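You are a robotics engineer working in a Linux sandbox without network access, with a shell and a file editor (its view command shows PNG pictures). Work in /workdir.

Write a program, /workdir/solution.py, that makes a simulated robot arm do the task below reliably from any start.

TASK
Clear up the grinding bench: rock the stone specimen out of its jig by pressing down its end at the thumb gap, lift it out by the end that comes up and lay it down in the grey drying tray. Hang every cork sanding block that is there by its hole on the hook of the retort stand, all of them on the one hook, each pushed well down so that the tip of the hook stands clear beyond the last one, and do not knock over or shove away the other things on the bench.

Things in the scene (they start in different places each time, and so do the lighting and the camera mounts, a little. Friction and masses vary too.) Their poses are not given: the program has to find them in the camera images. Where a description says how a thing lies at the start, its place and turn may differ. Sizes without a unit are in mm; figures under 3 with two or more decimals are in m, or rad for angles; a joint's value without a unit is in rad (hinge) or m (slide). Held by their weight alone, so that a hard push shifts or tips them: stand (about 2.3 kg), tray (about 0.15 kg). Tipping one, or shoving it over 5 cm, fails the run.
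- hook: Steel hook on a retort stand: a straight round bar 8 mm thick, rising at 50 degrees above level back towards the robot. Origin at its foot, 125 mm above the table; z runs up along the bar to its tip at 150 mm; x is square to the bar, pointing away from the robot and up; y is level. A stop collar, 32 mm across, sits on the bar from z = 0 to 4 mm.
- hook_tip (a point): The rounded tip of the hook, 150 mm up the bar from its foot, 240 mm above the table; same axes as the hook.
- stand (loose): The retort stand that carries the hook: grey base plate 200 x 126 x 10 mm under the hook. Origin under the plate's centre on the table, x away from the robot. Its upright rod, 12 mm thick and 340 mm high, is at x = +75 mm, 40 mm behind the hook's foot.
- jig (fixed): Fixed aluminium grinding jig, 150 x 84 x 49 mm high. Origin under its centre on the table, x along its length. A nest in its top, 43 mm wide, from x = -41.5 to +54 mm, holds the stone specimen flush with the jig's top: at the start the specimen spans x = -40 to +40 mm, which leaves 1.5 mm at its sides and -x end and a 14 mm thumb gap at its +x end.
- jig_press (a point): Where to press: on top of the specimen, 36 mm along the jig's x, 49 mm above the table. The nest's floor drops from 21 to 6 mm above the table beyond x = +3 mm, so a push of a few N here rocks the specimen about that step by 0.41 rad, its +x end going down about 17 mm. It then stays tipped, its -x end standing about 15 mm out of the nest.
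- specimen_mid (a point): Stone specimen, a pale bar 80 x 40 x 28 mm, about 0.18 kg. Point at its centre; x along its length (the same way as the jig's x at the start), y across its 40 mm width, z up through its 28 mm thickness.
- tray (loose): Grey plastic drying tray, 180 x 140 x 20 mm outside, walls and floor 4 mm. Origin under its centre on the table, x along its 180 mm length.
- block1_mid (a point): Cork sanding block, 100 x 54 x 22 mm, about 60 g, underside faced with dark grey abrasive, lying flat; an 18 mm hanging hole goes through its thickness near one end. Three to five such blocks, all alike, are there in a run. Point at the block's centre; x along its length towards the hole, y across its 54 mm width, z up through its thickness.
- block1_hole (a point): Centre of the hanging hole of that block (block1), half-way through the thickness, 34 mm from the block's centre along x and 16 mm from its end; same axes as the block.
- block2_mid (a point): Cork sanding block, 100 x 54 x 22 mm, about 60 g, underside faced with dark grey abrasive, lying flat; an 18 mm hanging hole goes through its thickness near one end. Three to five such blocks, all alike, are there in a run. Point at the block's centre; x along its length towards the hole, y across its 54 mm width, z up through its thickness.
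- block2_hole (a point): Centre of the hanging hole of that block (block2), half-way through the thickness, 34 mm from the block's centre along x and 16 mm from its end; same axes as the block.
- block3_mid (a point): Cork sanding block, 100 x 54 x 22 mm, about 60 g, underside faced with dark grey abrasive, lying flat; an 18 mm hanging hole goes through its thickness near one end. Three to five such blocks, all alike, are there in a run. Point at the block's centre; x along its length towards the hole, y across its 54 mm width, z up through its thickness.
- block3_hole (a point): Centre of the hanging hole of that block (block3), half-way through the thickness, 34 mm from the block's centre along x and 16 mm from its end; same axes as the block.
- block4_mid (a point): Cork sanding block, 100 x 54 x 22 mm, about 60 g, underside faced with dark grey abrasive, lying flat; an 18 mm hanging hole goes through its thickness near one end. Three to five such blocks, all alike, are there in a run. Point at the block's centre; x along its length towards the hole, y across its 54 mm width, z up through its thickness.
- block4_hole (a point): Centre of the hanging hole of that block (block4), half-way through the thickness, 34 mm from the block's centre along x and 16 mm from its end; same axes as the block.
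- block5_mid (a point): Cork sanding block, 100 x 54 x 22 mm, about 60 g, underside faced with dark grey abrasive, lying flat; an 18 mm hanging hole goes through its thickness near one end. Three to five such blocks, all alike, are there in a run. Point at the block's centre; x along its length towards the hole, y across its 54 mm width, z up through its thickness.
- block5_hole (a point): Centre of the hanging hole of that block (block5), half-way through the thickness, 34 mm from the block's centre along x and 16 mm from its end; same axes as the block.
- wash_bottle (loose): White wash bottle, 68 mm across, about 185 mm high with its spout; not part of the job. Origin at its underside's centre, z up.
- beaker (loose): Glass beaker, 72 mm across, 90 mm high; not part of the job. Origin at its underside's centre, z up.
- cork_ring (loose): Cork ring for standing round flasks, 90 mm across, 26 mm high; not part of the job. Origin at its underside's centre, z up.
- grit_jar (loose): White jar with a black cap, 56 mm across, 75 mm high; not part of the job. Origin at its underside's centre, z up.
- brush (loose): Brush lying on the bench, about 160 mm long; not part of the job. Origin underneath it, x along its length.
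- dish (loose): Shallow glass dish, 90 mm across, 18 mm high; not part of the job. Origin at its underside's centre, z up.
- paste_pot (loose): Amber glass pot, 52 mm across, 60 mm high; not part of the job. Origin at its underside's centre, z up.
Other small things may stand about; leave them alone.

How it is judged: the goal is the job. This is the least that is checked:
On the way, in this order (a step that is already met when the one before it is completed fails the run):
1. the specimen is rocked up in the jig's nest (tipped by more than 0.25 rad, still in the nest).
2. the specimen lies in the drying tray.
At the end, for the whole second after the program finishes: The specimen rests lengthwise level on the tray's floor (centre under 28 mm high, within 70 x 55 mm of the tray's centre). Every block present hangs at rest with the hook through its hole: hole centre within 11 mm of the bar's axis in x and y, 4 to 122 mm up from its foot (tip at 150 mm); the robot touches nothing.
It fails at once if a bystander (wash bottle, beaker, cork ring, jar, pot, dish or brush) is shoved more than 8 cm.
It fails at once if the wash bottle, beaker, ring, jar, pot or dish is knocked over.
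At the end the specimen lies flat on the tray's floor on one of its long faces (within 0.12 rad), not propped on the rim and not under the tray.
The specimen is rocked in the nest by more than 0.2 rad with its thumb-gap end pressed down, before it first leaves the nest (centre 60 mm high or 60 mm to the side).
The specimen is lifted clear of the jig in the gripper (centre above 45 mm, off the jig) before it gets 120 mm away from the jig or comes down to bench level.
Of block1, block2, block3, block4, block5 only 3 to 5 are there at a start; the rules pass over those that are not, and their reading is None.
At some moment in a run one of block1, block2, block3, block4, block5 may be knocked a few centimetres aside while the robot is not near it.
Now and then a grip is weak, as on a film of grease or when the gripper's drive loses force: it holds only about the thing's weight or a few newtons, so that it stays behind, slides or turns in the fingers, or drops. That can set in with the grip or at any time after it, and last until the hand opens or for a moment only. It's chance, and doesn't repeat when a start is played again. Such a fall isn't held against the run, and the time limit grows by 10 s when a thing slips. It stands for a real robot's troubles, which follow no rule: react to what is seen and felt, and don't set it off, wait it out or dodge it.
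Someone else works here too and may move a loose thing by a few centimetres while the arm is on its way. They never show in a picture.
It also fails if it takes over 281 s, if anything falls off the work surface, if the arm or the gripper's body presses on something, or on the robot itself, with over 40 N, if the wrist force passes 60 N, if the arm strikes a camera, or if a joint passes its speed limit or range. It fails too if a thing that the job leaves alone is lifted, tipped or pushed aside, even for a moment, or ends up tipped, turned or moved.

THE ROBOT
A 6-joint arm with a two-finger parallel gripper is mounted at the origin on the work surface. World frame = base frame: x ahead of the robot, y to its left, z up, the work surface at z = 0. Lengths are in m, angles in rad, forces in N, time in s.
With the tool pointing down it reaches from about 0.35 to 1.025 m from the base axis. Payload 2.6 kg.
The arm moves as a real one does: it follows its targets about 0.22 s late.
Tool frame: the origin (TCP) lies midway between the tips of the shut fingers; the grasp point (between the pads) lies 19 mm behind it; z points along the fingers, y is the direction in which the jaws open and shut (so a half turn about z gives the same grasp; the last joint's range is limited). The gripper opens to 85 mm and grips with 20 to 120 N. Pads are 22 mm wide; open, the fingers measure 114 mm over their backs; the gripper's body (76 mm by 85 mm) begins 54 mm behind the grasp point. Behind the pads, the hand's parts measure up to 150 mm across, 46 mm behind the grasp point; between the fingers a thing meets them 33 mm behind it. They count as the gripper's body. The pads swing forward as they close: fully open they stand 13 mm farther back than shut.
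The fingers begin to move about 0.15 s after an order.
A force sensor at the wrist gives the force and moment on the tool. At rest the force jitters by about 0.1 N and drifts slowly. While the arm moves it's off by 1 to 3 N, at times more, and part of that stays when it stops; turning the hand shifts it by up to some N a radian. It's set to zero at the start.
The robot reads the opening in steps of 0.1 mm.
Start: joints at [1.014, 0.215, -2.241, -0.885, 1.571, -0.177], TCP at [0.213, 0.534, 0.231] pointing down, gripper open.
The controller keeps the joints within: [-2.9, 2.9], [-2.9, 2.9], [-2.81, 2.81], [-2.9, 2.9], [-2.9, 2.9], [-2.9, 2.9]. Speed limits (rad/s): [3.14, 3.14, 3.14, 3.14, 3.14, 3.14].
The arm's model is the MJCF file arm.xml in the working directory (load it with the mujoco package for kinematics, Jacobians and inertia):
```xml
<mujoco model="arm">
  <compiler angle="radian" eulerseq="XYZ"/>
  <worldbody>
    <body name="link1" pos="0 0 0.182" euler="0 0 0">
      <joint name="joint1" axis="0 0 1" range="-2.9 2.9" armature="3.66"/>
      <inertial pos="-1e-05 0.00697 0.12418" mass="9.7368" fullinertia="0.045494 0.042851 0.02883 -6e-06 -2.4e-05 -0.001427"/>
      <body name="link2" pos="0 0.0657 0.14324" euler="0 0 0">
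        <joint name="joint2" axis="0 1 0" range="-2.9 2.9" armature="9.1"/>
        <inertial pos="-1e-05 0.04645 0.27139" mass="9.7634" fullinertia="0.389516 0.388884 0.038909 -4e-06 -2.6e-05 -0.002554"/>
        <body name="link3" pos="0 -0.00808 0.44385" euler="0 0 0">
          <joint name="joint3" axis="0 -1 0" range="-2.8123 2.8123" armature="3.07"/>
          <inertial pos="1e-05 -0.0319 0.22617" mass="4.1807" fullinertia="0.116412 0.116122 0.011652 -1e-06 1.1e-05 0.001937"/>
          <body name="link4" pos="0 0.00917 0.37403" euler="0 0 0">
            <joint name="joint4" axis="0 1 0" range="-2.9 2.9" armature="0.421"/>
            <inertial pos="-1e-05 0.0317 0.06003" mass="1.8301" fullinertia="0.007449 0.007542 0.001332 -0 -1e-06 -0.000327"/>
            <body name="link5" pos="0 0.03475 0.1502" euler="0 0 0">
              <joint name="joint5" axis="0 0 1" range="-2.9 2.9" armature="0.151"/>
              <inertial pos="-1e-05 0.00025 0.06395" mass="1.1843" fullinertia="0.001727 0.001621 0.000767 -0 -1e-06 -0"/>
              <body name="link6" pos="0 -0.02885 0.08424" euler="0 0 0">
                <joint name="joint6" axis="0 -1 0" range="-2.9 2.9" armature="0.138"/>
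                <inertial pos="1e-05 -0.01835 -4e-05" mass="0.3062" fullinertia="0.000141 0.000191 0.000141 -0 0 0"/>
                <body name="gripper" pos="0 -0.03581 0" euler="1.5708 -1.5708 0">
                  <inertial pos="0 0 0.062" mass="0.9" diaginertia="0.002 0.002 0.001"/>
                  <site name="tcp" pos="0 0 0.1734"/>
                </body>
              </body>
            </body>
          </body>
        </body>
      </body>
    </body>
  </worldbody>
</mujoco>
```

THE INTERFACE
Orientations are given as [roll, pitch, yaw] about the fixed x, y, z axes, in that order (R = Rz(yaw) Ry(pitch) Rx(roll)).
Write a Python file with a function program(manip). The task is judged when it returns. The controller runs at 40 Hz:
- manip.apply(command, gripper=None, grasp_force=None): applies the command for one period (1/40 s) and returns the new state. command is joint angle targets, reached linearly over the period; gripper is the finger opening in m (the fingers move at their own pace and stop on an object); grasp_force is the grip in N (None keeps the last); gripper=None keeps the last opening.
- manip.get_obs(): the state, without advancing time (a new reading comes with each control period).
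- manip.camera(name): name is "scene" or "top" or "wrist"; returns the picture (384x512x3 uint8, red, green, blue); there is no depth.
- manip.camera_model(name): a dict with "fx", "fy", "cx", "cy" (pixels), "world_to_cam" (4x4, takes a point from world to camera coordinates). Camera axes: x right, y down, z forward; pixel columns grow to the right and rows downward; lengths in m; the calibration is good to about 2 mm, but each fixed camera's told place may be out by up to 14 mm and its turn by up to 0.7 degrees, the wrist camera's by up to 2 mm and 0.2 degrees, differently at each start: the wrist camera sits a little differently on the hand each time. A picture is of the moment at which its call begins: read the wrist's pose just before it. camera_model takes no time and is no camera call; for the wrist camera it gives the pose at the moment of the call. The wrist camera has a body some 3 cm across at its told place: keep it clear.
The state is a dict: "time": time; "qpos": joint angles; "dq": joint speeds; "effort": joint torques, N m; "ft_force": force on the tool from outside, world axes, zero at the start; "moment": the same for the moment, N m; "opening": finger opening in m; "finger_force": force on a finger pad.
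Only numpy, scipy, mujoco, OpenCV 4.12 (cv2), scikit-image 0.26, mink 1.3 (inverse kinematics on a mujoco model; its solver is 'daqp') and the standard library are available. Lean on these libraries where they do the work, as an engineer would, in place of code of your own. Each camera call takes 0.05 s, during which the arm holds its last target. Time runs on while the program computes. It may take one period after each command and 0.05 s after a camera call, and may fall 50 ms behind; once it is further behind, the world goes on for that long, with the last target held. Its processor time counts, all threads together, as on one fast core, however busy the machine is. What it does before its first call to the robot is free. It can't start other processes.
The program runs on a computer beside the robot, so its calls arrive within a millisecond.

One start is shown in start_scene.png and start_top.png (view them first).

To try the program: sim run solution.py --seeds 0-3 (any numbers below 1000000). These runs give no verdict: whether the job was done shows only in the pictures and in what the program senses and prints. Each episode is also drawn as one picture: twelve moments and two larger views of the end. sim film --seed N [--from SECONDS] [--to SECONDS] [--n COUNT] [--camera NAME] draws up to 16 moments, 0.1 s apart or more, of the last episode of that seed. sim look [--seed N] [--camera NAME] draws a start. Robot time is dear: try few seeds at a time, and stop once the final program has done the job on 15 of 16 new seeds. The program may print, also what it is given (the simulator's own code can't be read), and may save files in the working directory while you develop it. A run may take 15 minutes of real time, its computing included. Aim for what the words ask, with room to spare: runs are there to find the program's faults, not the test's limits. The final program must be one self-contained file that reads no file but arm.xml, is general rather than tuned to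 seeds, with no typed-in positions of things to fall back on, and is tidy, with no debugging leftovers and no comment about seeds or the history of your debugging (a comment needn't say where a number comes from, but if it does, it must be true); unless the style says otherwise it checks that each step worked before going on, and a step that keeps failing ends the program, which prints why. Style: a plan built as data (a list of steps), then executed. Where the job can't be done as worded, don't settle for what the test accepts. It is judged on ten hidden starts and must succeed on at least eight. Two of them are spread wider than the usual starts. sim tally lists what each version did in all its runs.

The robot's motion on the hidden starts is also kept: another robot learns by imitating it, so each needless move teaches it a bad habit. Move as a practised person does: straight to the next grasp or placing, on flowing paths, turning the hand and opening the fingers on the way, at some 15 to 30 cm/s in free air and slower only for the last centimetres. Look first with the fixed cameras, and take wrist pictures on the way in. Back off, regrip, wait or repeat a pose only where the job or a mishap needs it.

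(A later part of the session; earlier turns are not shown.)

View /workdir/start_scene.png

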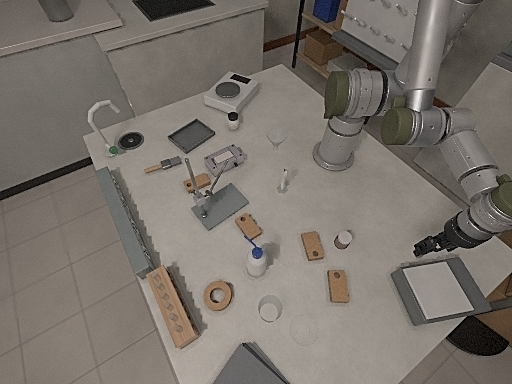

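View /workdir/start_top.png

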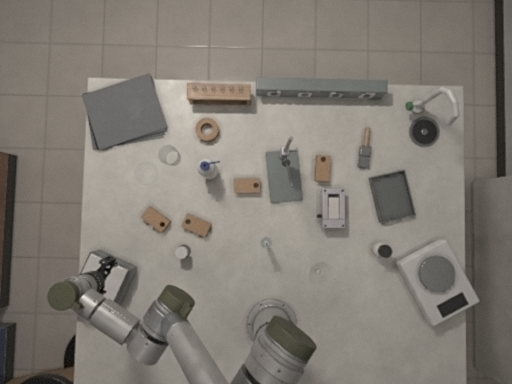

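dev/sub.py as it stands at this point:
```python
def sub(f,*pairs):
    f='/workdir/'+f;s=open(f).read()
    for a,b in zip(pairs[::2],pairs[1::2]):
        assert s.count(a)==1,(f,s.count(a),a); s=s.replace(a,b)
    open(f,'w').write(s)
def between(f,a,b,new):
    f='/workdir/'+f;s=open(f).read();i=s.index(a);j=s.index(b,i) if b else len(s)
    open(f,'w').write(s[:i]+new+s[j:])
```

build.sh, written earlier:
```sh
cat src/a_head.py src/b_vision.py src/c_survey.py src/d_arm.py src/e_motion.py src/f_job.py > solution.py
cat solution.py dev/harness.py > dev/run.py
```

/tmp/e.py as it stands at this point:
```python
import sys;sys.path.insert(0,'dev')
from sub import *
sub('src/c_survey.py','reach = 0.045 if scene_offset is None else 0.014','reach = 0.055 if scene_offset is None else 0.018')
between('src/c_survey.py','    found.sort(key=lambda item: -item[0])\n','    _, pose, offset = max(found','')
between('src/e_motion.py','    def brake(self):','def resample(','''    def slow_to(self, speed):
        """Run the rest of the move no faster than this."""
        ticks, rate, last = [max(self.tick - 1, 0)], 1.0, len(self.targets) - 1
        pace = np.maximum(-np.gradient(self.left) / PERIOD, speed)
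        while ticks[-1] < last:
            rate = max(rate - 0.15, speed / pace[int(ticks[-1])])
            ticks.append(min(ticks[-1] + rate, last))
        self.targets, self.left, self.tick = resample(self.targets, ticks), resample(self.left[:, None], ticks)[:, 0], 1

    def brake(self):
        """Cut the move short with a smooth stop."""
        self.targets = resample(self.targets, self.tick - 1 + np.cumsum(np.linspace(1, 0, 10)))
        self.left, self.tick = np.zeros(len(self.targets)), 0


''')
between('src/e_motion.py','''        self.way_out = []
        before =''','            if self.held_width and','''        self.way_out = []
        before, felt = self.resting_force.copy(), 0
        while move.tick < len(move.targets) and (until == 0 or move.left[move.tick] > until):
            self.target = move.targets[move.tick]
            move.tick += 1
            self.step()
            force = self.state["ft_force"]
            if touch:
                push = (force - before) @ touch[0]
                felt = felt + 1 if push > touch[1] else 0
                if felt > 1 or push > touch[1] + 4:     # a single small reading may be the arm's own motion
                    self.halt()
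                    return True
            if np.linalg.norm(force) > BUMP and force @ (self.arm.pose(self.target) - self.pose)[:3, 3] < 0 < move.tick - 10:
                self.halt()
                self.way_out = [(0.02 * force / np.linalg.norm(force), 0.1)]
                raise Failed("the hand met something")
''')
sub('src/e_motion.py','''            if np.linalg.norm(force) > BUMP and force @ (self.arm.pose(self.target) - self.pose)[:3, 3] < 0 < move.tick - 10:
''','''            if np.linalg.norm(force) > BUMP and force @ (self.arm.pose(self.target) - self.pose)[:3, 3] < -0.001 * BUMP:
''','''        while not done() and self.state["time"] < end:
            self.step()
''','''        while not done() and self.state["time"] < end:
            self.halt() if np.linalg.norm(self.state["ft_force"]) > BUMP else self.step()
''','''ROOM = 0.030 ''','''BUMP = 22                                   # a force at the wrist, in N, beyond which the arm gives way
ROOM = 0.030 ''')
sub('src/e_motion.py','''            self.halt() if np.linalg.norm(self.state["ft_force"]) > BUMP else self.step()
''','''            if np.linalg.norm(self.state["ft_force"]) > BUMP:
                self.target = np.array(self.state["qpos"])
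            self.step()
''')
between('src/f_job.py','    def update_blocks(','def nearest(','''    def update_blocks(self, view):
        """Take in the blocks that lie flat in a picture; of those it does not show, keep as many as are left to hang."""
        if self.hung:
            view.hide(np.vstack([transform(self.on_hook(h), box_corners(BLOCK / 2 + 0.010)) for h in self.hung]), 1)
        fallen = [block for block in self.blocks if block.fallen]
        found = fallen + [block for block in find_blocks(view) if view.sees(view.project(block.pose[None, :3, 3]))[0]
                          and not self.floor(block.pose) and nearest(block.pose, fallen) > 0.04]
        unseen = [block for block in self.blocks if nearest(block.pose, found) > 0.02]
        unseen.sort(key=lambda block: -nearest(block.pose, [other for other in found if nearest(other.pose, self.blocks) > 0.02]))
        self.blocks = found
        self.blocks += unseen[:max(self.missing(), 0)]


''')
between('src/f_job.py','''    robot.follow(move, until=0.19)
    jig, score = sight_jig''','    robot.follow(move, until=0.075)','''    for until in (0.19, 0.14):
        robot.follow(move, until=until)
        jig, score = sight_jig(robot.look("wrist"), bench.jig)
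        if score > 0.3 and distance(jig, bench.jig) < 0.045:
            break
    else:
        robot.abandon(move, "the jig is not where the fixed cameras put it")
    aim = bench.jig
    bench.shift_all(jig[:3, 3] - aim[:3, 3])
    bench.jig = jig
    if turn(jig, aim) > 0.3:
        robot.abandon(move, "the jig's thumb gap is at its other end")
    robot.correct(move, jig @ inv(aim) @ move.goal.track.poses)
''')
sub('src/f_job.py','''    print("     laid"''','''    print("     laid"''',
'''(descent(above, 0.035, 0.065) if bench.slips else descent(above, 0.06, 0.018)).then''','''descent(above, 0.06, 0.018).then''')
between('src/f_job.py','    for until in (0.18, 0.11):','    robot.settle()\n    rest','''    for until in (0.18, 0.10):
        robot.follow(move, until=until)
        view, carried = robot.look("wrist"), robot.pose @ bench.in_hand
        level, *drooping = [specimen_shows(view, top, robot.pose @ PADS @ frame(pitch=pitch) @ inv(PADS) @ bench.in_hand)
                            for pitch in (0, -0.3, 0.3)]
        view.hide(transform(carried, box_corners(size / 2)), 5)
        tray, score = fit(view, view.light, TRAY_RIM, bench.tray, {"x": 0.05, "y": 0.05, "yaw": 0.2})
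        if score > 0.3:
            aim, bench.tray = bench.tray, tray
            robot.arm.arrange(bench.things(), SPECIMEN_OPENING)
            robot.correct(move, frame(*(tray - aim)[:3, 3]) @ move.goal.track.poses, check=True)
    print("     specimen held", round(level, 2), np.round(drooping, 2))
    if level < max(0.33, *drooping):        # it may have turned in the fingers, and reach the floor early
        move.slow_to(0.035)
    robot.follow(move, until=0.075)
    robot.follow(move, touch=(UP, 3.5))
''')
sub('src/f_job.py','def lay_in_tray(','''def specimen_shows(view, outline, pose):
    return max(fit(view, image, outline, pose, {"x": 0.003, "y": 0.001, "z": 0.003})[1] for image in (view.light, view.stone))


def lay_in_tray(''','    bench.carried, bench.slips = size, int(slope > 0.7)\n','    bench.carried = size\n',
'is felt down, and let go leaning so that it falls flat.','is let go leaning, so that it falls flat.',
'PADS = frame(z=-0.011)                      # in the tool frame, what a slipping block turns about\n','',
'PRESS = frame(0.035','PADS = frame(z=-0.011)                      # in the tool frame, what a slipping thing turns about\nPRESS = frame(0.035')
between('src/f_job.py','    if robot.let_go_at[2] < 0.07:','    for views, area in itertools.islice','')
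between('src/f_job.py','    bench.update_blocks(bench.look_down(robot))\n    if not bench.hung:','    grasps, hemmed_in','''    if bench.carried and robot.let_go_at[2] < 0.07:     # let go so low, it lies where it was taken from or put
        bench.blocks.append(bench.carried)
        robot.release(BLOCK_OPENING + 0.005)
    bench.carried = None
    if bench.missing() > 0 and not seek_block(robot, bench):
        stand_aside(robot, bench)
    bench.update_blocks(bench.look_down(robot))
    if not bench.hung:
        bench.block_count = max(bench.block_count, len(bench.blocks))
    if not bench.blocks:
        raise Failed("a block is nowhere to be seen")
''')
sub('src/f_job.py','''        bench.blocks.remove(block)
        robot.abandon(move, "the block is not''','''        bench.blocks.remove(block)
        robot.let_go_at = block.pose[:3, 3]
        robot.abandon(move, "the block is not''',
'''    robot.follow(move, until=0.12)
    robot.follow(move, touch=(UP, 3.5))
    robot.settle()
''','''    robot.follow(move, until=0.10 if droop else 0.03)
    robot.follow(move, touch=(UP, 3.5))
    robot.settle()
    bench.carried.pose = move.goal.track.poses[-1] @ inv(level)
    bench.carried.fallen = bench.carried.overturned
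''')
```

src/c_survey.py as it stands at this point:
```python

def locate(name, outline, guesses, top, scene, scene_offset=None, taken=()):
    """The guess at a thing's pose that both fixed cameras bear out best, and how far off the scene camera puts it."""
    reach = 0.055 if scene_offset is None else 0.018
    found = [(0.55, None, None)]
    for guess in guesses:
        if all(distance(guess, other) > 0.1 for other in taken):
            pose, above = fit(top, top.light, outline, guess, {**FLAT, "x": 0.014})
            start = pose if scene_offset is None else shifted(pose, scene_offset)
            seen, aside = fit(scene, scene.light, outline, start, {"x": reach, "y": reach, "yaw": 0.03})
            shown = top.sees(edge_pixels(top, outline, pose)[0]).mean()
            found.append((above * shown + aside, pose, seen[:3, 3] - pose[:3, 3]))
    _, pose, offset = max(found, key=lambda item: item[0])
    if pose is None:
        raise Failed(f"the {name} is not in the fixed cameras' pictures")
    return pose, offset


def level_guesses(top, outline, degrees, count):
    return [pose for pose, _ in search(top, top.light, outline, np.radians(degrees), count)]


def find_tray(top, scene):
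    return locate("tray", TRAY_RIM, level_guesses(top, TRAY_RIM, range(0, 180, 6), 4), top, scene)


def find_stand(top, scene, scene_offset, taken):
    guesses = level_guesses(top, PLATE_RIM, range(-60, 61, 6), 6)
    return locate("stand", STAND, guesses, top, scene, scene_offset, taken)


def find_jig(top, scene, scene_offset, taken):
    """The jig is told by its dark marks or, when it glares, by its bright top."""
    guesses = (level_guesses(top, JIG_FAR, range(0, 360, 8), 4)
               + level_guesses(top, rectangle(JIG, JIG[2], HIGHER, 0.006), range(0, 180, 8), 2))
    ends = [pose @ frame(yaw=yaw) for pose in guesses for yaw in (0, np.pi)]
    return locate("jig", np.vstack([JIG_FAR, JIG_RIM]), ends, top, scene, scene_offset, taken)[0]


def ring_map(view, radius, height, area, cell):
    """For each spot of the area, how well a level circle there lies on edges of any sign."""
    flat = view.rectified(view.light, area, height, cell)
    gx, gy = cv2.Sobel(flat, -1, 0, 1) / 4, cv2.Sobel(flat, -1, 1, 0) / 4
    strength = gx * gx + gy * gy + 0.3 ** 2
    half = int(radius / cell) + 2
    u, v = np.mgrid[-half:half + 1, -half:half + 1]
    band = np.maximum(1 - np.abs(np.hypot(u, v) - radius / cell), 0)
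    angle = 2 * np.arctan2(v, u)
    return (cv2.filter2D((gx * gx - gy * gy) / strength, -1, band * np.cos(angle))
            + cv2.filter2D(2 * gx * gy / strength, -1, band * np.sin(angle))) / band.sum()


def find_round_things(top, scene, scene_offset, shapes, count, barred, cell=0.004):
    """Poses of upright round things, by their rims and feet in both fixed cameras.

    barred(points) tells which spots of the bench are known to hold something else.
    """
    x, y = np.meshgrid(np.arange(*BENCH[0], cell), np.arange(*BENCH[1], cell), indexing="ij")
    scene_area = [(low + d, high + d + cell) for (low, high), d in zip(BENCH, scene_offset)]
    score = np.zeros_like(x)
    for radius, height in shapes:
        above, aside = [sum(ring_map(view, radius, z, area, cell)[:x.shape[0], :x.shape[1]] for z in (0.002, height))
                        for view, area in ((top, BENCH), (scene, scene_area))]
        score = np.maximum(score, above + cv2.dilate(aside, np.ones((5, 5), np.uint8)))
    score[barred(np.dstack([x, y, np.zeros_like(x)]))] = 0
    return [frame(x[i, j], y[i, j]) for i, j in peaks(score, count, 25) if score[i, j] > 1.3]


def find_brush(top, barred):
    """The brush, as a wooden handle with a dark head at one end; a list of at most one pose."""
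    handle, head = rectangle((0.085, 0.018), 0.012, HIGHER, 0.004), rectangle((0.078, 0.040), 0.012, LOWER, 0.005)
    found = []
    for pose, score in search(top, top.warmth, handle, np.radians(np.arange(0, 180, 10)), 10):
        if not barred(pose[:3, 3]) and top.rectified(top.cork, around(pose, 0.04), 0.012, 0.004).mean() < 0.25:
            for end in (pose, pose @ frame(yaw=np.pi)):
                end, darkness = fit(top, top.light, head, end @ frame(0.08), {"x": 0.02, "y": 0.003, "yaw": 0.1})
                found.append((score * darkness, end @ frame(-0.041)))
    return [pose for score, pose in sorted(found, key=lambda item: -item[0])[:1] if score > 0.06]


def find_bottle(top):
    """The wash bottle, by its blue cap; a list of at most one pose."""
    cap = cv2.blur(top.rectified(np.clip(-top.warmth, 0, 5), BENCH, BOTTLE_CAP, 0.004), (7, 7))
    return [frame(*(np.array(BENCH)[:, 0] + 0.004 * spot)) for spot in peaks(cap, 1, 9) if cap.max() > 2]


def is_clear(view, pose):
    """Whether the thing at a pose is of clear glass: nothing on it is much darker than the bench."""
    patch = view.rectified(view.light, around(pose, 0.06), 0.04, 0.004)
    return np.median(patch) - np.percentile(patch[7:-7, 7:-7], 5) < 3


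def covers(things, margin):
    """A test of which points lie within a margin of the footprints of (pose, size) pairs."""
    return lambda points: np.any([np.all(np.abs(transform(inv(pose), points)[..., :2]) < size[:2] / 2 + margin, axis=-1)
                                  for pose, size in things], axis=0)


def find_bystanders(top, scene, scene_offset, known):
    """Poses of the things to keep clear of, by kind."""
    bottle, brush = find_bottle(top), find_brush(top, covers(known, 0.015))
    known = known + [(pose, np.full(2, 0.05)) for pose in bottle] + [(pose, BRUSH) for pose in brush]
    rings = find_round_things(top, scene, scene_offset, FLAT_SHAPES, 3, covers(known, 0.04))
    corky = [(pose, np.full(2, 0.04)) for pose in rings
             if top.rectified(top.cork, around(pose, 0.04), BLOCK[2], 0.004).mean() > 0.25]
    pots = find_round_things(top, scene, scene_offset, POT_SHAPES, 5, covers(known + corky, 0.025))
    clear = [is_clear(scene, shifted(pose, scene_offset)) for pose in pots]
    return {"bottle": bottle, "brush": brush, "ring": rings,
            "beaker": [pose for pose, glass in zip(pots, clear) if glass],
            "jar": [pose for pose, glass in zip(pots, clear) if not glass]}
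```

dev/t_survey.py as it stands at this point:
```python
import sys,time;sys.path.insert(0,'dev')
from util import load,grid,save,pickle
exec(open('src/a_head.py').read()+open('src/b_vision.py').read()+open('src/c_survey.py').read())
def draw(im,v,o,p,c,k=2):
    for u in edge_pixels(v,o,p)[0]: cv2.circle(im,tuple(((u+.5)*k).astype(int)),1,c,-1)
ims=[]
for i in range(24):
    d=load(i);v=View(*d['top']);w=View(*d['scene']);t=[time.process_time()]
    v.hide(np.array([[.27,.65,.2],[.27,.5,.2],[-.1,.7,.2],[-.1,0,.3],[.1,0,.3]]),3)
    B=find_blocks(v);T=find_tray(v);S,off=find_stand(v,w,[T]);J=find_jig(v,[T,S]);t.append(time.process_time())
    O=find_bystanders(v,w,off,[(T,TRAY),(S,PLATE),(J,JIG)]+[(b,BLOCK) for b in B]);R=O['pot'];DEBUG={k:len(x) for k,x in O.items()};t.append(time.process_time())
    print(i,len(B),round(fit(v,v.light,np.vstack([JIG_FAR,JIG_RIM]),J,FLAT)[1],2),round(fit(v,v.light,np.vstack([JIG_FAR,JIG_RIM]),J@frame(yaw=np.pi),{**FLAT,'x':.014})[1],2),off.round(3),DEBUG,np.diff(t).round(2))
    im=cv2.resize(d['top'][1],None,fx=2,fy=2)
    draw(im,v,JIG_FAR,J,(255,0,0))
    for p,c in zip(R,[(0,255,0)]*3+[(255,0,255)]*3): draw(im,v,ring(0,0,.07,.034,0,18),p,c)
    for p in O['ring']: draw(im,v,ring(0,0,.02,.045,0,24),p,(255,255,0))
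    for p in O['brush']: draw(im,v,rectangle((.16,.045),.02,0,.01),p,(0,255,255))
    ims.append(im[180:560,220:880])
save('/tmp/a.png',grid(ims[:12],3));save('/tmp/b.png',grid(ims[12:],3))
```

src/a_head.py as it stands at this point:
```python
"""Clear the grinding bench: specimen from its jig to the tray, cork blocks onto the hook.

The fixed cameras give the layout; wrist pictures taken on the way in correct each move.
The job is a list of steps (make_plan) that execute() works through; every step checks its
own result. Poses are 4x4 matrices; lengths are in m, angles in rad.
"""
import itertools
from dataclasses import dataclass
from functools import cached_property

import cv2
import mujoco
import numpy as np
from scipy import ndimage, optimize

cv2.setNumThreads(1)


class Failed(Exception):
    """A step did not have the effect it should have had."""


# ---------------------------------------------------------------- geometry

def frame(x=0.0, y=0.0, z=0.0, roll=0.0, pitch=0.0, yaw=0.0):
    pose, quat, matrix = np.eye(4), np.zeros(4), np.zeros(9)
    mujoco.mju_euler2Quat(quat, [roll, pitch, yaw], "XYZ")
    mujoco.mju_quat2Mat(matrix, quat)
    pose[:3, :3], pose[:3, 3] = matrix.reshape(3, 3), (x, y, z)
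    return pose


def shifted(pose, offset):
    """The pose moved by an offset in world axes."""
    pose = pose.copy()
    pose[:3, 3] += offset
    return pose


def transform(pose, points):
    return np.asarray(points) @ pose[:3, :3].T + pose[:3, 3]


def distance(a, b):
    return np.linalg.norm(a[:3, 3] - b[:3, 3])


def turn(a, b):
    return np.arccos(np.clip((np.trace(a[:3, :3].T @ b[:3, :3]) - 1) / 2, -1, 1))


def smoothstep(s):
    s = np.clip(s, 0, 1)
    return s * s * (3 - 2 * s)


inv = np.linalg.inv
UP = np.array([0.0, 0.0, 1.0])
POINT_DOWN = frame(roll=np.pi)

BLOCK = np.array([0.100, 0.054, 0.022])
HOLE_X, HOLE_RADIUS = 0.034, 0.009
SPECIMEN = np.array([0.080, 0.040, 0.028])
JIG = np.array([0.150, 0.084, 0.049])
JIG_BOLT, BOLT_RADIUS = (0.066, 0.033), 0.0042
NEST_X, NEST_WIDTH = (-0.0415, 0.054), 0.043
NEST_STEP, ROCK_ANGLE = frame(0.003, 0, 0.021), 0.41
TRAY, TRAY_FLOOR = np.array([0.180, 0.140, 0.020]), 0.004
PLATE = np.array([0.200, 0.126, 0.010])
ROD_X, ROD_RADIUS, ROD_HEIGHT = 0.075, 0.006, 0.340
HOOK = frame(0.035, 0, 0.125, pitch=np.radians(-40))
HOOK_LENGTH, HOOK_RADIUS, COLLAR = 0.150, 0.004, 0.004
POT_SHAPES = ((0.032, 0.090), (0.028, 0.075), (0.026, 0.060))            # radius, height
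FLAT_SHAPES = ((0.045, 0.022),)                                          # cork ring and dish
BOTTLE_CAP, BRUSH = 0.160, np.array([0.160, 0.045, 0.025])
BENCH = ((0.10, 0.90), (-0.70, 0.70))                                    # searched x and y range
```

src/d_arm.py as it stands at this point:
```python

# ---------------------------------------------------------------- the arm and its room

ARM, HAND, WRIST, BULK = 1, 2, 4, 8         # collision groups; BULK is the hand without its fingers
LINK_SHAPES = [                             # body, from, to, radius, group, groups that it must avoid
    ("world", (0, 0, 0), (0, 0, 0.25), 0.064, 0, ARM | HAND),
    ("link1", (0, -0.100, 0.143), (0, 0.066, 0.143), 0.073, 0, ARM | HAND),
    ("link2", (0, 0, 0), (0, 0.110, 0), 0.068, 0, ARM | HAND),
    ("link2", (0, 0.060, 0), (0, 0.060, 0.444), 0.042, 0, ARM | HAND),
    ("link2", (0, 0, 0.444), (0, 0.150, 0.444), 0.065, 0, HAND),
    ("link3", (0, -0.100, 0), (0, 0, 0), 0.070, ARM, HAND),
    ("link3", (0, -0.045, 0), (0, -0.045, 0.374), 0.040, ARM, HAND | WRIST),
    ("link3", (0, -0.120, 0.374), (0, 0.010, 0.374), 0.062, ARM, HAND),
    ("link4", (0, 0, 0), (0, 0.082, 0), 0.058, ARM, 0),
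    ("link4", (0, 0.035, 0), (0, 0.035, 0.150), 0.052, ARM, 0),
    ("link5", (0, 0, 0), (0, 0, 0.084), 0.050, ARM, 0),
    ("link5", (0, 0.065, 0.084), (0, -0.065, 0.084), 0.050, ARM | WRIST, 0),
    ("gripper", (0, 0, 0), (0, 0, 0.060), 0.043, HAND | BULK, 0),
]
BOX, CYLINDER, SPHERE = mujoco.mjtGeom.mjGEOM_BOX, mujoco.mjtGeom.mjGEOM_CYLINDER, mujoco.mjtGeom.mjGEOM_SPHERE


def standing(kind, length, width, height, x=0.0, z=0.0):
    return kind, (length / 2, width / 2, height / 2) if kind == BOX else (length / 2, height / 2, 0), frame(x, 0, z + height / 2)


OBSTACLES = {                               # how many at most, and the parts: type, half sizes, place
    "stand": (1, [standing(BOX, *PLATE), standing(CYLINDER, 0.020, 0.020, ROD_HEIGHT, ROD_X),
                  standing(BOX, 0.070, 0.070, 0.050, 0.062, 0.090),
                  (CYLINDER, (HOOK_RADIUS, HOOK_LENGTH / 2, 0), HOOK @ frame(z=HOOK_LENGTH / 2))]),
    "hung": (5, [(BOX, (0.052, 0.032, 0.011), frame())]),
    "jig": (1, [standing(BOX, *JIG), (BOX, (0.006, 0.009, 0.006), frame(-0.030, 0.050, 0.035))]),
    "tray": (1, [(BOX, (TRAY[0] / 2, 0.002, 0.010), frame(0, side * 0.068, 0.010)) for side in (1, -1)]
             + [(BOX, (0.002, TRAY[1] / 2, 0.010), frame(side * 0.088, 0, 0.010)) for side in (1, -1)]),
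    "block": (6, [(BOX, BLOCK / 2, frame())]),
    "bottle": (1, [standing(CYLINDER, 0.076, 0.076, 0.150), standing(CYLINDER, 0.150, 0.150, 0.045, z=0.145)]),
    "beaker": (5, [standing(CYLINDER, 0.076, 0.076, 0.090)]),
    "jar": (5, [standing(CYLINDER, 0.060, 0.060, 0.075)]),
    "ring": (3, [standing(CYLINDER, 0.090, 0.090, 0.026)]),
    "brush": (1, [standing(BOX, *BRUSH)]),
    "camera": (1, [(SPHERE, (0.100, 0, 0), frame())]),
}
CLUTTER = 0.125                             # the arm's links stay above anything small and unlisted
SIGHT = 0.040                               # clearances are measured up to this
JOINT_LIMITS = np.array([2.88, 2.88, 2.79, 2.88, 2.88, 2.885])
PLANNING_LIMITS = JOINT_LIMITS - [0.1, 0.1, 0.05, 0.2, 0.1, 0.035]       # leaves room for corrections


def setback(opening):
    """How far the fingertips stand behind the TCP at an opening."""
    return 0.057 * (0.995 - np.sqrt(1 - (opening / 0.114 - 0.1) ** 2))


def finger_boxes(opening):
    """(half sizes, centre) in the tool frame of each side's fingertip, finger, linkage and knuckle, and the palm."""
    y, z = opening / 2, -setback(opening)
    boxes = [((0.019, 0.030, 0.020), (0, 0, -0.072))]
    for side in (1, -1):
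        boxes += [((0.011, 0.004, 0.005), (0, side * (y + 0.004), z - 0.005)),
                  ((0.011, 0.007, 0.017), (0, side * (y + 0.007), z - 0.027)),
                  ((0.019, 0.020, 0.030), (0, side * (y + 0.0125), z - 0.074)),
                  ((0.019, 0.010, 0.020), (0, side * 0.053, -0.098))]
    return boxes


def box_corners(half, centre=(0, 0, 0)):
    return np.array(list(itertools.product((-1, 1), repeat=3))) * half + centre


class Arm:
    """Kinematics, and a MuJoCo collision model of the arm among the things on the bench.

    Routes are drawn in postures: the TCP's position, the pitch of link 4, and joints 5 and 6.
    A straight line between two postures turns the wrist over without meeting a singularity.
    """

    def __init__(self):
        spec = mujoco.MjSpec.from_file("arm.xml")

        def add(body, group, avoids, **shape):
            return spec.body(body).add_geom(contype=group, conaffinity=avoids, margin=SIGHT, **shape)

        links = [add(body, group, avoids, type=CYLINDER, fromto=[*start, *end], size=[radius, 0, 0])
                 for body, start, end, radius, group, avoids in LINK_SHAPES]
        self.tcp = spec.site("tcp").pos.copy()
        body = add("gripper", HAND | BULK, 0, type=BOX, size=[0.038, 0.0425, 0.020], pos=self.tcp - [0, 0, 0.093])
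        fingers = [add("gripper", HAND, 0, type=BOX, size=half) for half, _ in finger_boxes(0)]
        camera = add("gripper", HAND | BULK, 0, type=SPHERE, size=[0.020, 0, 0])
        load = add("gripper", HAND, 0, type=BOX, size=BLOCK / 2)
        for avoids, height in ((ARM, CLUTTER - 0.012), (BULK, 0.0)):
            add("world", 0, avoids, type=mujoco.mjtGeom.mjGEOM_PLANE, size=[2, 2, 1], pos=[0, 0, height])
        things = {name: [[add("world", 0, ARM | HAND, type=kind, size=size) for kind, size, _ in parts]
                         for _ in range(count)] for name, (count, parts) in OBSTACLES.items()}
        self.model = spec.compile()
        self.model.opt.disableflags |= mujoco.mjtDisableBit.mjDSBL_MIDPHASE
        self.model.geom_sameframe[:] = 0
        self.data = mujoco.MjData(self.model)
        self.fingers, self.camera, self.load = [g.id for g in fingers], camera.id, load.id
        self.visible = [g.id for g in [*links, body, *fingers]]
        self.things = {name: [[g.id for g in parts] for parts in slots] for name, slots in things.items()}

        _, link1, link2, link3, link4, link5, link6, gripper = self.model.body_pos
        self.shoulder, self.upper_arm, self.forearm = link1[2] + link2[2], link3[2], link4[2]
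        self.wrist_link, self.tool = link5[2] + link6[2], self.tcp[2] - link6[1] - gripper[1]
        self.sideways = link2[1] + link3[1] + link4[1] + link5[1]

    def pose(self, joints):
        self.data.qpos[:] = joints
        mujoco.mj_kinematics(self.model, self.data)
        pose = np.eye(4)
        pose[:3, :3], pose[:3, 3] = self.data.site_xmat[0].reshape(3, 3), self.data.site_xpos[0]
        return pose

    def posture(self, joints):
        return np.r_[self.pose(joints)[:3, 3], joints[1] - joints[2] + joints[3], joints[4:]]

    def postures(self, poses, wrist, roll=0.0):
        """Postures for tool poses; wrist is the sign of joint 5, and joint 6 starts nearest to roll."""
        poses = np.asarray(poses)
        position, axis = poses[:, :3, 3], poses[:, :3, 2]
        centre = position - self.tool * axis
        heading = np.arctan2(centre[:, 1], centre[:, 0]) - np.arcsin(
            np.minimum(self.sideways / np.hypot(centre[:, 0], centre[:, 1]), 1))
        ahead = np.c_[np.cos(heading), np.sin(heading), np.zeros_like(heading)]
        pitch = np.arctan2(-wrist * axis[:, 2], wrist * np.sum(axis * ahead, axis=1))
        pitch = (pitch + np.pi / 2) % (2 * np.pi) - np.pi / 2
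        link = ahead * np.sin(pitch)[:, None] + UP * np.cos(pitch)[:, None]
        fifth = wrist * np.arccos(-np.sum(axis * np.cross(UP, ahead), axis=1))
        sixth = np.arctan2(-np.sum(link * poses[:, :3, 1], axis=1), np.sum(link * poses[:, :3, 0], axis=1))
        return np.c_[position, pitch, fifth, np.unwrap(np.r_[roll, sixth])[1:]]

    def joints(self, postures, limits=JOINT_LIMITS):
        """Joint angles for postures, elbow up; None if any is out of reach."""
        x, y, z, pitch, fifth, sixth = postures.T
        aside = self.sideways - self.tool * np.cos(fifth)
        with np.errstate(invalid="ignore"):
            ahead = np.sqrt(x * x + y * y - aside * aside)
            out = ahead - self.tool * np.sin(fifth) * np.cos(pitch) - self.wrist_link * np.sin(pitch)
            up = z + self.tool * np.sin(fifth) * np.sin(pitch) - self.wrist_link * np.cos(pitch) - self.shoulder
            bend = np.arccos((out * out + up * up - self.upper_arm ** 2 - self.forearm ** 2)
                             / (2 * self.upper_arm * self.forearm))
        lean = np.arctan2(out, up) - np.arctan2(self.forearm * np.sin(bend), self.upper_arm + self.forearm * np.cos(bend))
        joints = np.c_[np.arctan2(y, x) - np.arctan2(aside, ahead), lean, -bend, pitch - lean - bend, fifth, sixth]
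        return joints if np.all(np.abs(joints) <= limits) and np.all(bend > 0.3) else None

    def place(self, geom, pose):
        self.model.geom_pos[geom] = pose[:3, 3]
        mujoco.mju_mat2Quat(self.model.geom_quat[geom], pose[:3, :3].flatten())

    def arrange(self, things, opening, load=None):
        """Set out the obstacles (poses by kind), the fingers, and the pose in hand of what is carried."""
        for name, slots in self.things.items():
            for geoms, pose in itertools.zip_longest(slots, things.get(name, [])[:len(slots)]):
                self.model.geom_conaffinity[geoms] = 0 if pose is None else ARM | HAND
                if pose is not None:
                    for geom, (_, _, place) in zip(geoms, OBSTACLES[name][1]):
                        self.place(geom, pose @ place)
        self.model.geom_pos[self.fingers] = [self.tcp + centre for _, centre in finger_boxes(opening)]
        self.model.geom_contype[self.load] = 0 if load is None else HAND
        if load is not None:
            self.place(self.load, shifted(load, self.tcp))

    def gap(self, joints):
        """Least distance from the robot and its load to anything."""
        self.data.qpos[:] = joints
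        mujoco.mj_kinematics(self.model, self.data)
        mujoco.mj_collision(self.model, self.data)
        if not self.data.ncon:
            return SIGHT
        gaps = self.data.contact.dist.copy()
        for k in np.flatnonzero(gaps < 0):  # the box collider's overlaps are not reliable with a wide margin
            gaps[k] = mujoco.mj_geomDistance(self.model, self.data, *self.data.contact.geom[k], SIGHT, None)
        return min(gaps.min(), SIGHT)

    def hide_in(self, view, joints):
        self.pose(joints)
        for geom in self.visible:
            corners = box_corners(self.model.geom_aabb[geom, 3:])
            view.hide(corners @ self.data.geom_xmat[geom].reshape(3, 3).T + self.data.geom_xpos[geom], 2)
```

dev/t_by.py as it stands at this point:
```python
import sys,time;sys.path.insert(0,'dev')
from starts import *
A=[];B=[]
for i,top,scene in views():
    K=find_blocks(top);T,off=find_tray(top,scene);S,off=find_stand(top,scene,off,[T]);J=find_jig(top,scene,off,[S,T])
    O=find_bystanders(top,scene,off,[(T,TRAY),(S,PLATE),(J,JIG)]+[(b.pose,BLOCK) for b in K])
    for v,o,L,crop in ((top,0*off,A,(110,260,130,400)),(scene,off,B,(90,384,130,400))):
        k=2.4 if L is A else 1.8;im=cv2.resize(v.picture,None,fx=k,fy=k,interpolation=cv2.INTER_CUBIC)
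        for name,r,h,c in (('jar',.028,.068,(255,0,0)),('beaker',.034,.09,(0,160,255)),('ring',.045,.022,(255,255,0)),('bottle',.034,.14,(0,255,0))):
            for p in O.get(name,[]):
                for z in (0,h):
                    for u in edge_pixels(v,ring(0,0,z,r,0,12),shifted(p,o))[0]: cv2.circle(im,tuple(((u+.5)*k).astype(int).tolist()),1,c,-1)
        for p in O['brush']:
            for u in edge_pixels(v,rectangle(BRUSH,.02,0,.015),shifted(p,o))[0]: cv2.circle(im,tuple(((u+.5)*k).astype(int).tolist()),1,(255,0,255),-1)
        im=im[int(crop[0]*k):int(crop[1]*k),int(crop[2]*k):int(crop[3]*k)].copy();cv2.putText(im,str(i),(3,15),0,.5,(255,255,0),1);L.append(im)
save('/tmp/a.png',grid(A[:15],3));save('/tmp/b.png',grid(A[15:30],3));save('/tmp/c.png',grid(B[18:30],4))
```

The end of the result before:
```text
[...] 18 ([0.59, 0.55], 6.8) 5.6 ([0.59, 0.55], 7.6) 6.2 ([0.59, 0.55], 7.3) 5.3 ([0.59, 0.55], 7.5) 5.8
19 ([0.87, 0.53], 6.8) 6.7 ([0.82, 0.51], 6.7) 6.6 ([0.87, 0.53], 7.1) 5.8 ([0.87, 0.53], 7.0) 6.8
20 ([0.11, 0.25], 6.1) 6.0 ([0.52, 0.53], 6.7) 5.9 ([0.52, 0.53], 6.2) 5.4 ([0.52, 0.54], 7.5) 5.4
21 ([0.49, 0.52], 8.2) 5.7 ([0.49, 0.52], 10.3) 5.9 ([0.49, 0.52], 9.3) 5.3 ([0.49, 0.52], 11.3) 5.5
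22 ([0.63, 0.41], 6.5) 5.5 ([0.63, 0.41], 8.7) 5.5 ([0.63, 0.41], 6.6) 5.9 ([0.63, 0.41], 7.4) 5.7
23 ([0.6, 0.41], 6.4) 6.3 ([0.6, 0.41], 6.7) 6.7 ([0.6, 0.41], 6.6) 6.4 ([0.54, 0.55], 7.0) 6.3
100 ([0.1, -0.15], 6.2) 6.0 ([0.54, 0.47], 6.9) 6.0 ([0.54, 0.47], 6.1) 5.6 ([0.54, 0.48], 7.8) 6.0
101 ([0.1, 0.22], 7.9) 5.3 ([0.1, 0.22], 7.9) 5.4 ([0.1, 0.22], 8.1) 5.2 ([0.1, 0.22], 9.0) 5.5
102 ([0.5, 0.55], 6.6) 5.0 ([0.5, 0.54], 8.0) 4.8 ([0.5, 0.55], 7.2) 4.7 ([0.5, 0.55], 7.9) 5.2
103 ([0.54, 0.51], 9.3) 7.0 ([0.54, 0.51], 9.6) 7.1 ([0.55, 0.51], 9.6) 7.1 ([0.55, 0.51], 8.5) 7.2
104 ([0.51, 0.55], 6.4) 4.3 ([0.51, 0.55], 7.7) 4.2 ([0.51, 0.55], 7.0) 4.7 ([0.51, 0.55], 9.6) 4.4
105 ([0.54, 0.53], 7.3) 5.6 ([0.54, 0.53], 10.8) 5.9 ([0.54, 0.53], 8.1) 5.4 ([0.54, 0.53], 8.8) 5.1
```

```bash
cd /workdir && export OMP_NUM_THREADS=1 OPENBLAS_NUM_THREADS=1 && cat > /tmp/e.py <<'E'
import sys;sys.path.insert(0,'dev')
from sub import *
between('src/c_survey.py','def ring_map(','def find_brush(','''def circle_kernel(radius, cell):
    """Weights along a circle, and the bearing of each of their cells."""
    half = int(radius / cell) + 2
    u, v = np.mgrid[-half:half + 1, -half:half + 1]
    band = np.maximum(1 - np.abs(np.hypot(u, v) - radius / cell), 0)
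    return band / band.sum(), np.arctan2(v, u)


def edge_circles(view, radius, height, area, cell):
    """For each spot of the area, how well a level circle there lies on edges of any sign."""
    flat = view.rectified(view.light, area, height, cell)
    gx, gy = cv2.Sobel(flat, -1, 0, 1) / 4, cv2.Sobel(flat, -1, 1, 0) / 4
    strength = gx * gx + gy * gy + 0.3 ** 2
    band, bearing = circle_kernel(radius, cell)
    return (cv2.filter2D((gx * gx - gy * gy) / strength, -1, band * np.cos(2 * bearing))
            + cv2.filter2D(2 * gx * gy / strength, -1, band * np.sin(2 * bearing)))


def faint_circles(view, radius, height, area, cell):
    """The same for the faint dark line that a rim of clear glass makes."""
    lines = cv2.GaussianBlur(view.light, (0, 0), 1.5) - view.light
    busy = cv2.dilate((np.abs(lines) > 0.35).astype(np.uint8), np.ones((5, 5), np.uint8)) | view.hidden
    flat = view.rectified(np.clip(lines / 0.12, -1, 1) * (1 - busy), area, height, cell)
    return cv2.filter2D(flat, -1, circle_kernel(radius, cell)[0])


def find_round_things(top, scene, scene_offset, shapes, count, barred, circles=edge_circles, least=1.3, cell=0.004):
    """Poses of upright round things, by their rims and feet in both fixed cameras.

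    barred(points) tells which spots of the bench are known to hold something else.
    """
    x, y = np.meshgrid(np.arange(*BENCH[0], cell), np.arange(*BENCH[1], cell), indexing="ij")
    scene_area = [(low + d, high + d + cell) for (low, high), d in zip(BENCH, scene_offset)]
    slack = np.ones((int(0.02 / cell) | 1,) * 2, np.uint8)
    score = np.zeros_like(x)
    for radius, height in shapes:
        above, aside = [sum(weight * circles(view, radius, z, area, cell)[:x.shape[0], :x.shape[1]]
                            for z, weight in ((0.002, 0.7), (height, 1.3)))
                        for view, area in ((top, BENCH), (scene, scene_area))]
        score = np.maximum(score, above + cv2.dilate(aside, slack))
    score[barred(np.dstack([x, y, np.zeros_like(x)]))] = 0
    return [frame(x[i, j], y[i, j]) for i, j in peaks(score, count, int(0.1 / cell) | 1) if score[i, j] > least]


''')
sub('src/c_survey.py','''    return {"bottle": bottle, "brush": brush, "ring": rings,''','''    taken = known + corky + [(pose, np.full(2, 0.06)) for pose in pots]
    dishes = find_round_things(top, scene, scene_offset, [DISH], 2, covers(taken, 0.04), faint_circles, 0.8, 0.002)
    return {"bottle": bottle, "brush": brush, "ring": rings, "dish": dishes,''','FLAT_SHAPES, 3','[CORK_RING], 3')
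sub('src/a_head.py','FLAT_SHAPES = ((0.045, 0.022),)                                          # cork ring and dish','CORK_RING, DISH = (0.045, 0.022), (0.044, 0.018)')
sub('src/d_arm.py','''    "brush": (1,''','''    "dish": (2, [standing(CYLINDER, 0.090, 0.090, 0.018)]),
    "brush": (1,''')
sub('dev/t_by.py',"('bottle',.034","('dish',.045,.018,(255,255,255)),('bottle',.034","save('/tmp/c.png',grid(B[18:30],4))","save('/tmp/c.png',grid(B[18:30],4));save('/tmp/d.png',grid(B[:18],5))","    for v,o,L,crop","    print(i,{k:[p[:2,3].round(2).tolist() for p in O[k]] for k in ('dish','jar','beaker')})\n    for v,o,L,crop")
E
python /tmp/e.py; sh dev/build.sh; python dev/t_by.py
```

View /tmp/c.png

```text
0 {'dish': [[0.5, 0.5], [0.9, 0.61]], 'jar': [[0.32, -0.4], [0.28, 0.41]], 'beaker': [[0.6, 0.4], [0.68, -0.34]]}
1 {'dish': [[0.11, -0.14], [0.48, 0.56]], 'jar': [[0.27, -0.32], [0.73, -0.54]], 'beaker': [[0.55, 0.48]]}
2 {'dish': [[0.21, -0.19], [0.89, -0.68]], 'jar': [[0.33, -0.34], [0.3, 0.37], [0.89, 0.07], [0.76, -0.57]], 'beaker': [[0.59, 0.39]]}
3 {'dish': [[0.5, 0.5], [0.9, 0.61]], 'jar': [[0.31, -0.4], [0.35, 0.47], [0.62, 0.32], [0.75, -0.58]], 'beaker': [[0.59, 0.44]]}
4 {'dish': [], 'jar': [[0.28, -0.35], [0.33, 0.42]], 'beaker': [[0.61, 0.38]]}
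5 {'dish': [[0.52, 0.51], [0.22, 0.15]], 'jar': [[0.35, -0.37], [0.3, 0.4]], 'beaker': [[0.62, 0.43]]}
6 {'dish': [[0.5, 0.54]], 'jar': [[0.32, -0.41], [0.32, 0.34], [0.75, -0.58]], 'beaker': [[0.61, 0.44]]}
7 {'dish': [[0.51, 0.46]], 'jar': [[0.36, -0.41], [0.31, 0.41], [0.75, -0.57]], 'beaker': [[0.63, 0.48]]}
8 {'dish': [[0.53, 0.53], [0.19, 0.26]], 'jar': [[0.34, -0.35], [0.27, 0.32]], 'beaker': [[0.63, 0.46], [0.78, 0.44], [0.23, 0.64]]}
9 {'dish': [[0.54, 0.54]], 'jar': [[0.3, -0.34], [0.3, 0.38], [0.26, 0.66]], 'beaker': [[0.58, 0.43]]}
10 {'dish': [[0.9, -0.7], [0.48, 0.49]], 'jar': [[0.36, -0.33], [0.27, 0.38], [0.23, 0.65], [0.2, 0.56]], 'beaker': [[0.64, 0.48]]}
11 {'dish': [[0.48, 0.52], [0.17, -0.64]], 'jar': [[0.25, -0.41], [0.27, 0.38], [0.73, -0.57]], 'beaker': [[0.61, 0.44]]}
12 {'dish': [[0.63, 0.7], [0.52, 0.49]], 'jar': [[0.28, -0.36], [0.31, 0.39]], 'beaker': [[0.65, 0.41], [0.24, -0.49], [0.78, -0.47]]}
13 {'dish': [[0.55, 0.55], [0.89, 0.65]], 'jar': [[0.31, -0.39], [0.32, 0.38], [0.24, 0.66], [0.21, 0.58]], 'beaker': [[0.6, 0.44]]}
14 {'dish': [[0.51, 0.52], [0.19, -0.18]], 'jar': [[0.31, -0.36], [0.31, 0.42], [0.74, -0.56]], 'beaker': [[0.62, 0.48]]}
15 {'dish': [[0.56, 0.57], [0.2, -0.18]], 'jar': [[0.28, -0.39], [0.3, 0.35], [0.74, -0.56], [0.19, 0.57]], 'beaker': [[0.6, 0.34]]}
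16 {'dish': [[0.48, 0.46], [0.19, -0.2]], 'jar': [[0.27, -0.38], [0.23, 0.39], [0.74, -0.58], [0.44, -0.28]], 'beaker': [[0.59, 0.45]]}
17 {'dish': [[0.49, 0.5]], 'jar': [[0.28, -0.34], [0.28, 0.36]], 'beaker': [[0.63, 0.44]]}
18 {'dish': [[0.59, 0.55], [0.9, 0.34]], 'jar': [[0.36, -0.29], [0.75, -0.55], [0.28, 0.42]], 'beaker': [[0.64, 0.45]]}
19 {'dish': [[0.87, 0.53], [0.61, 0.42]], 'jar': [[0.29, -0.33], [0.34, 0.4], [0.14, -0.66]], 'beaker': [[0.61, 0.54], [0.24, 0.66]]}
20 {'dish': [[0.52, 0.53], [0.19, 0.18]], 'jar': [[0.26, -0.44], [0.34, 0.32]], 'beaker': [[0.63, 0.44]]}
21 {'dish': [[0.49, 0.52], [0.9, 0.64]], 'jar': [[0.31, -0.31], [0.33, 0.41], [0.64, 0.36]], 'beaker': [[0.6, 0.44]]}
22 {'dish': [[0.63, 0.41], [0.19, -0.19]], 'jar': [[0.33, -0.39], [0.29, 0.34]], 'beaker': [[0.46, 0.37], [0.66, 0.3]]}
23 {'dish': [[0.53, 0.55]], 'jar': [[0.28, -0.39], [0.32, 0.38], [0.83, -0.52]], 'beaker': [[0.58, 0.4]]}
100 {'dish': [[0.54, 0.47], [0.1, -0.15]], 'jar': [[0.31, -0.41], [0.26, 0.32]], 'beaker': [[0.58, 0.35]]}
101 {'dish': [[0.1, 0.22], [0.49, 0.48]], 'jar': [[0.32, -0.48], [0.32, 0.36]], 'beaker': [[0.63, 0.43]]}
102 {'dish': [[0.5, 0.55]], 'jar': [[0.31, -0.4], [0.34, 0.38], [0.76, -0.56], [0.24, 0.67]], 'beaker': [[0.6, 0.42]]}
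103 {'dish': [[0.55, 0.51], [0.14, -0.07]], 'jar': [[0.34, -0.32], [0.33, 0.34], [0.76, -0.52]], 'beaker': [[0.58, 0.36]]}
104 {'dish': [[0.51, 0.55]], 'jar': [[0.29, -0.35], [0.26, 0.35]], 'beaker': [[0.6, 0.45]]}
105 {'dish': [[0.54, 0.53], [0.29, -0.02]], 'jar': [[0.32, -0.34], [0.35, 0.41]], 'beaker': [[0.65, 0.49]]}
```

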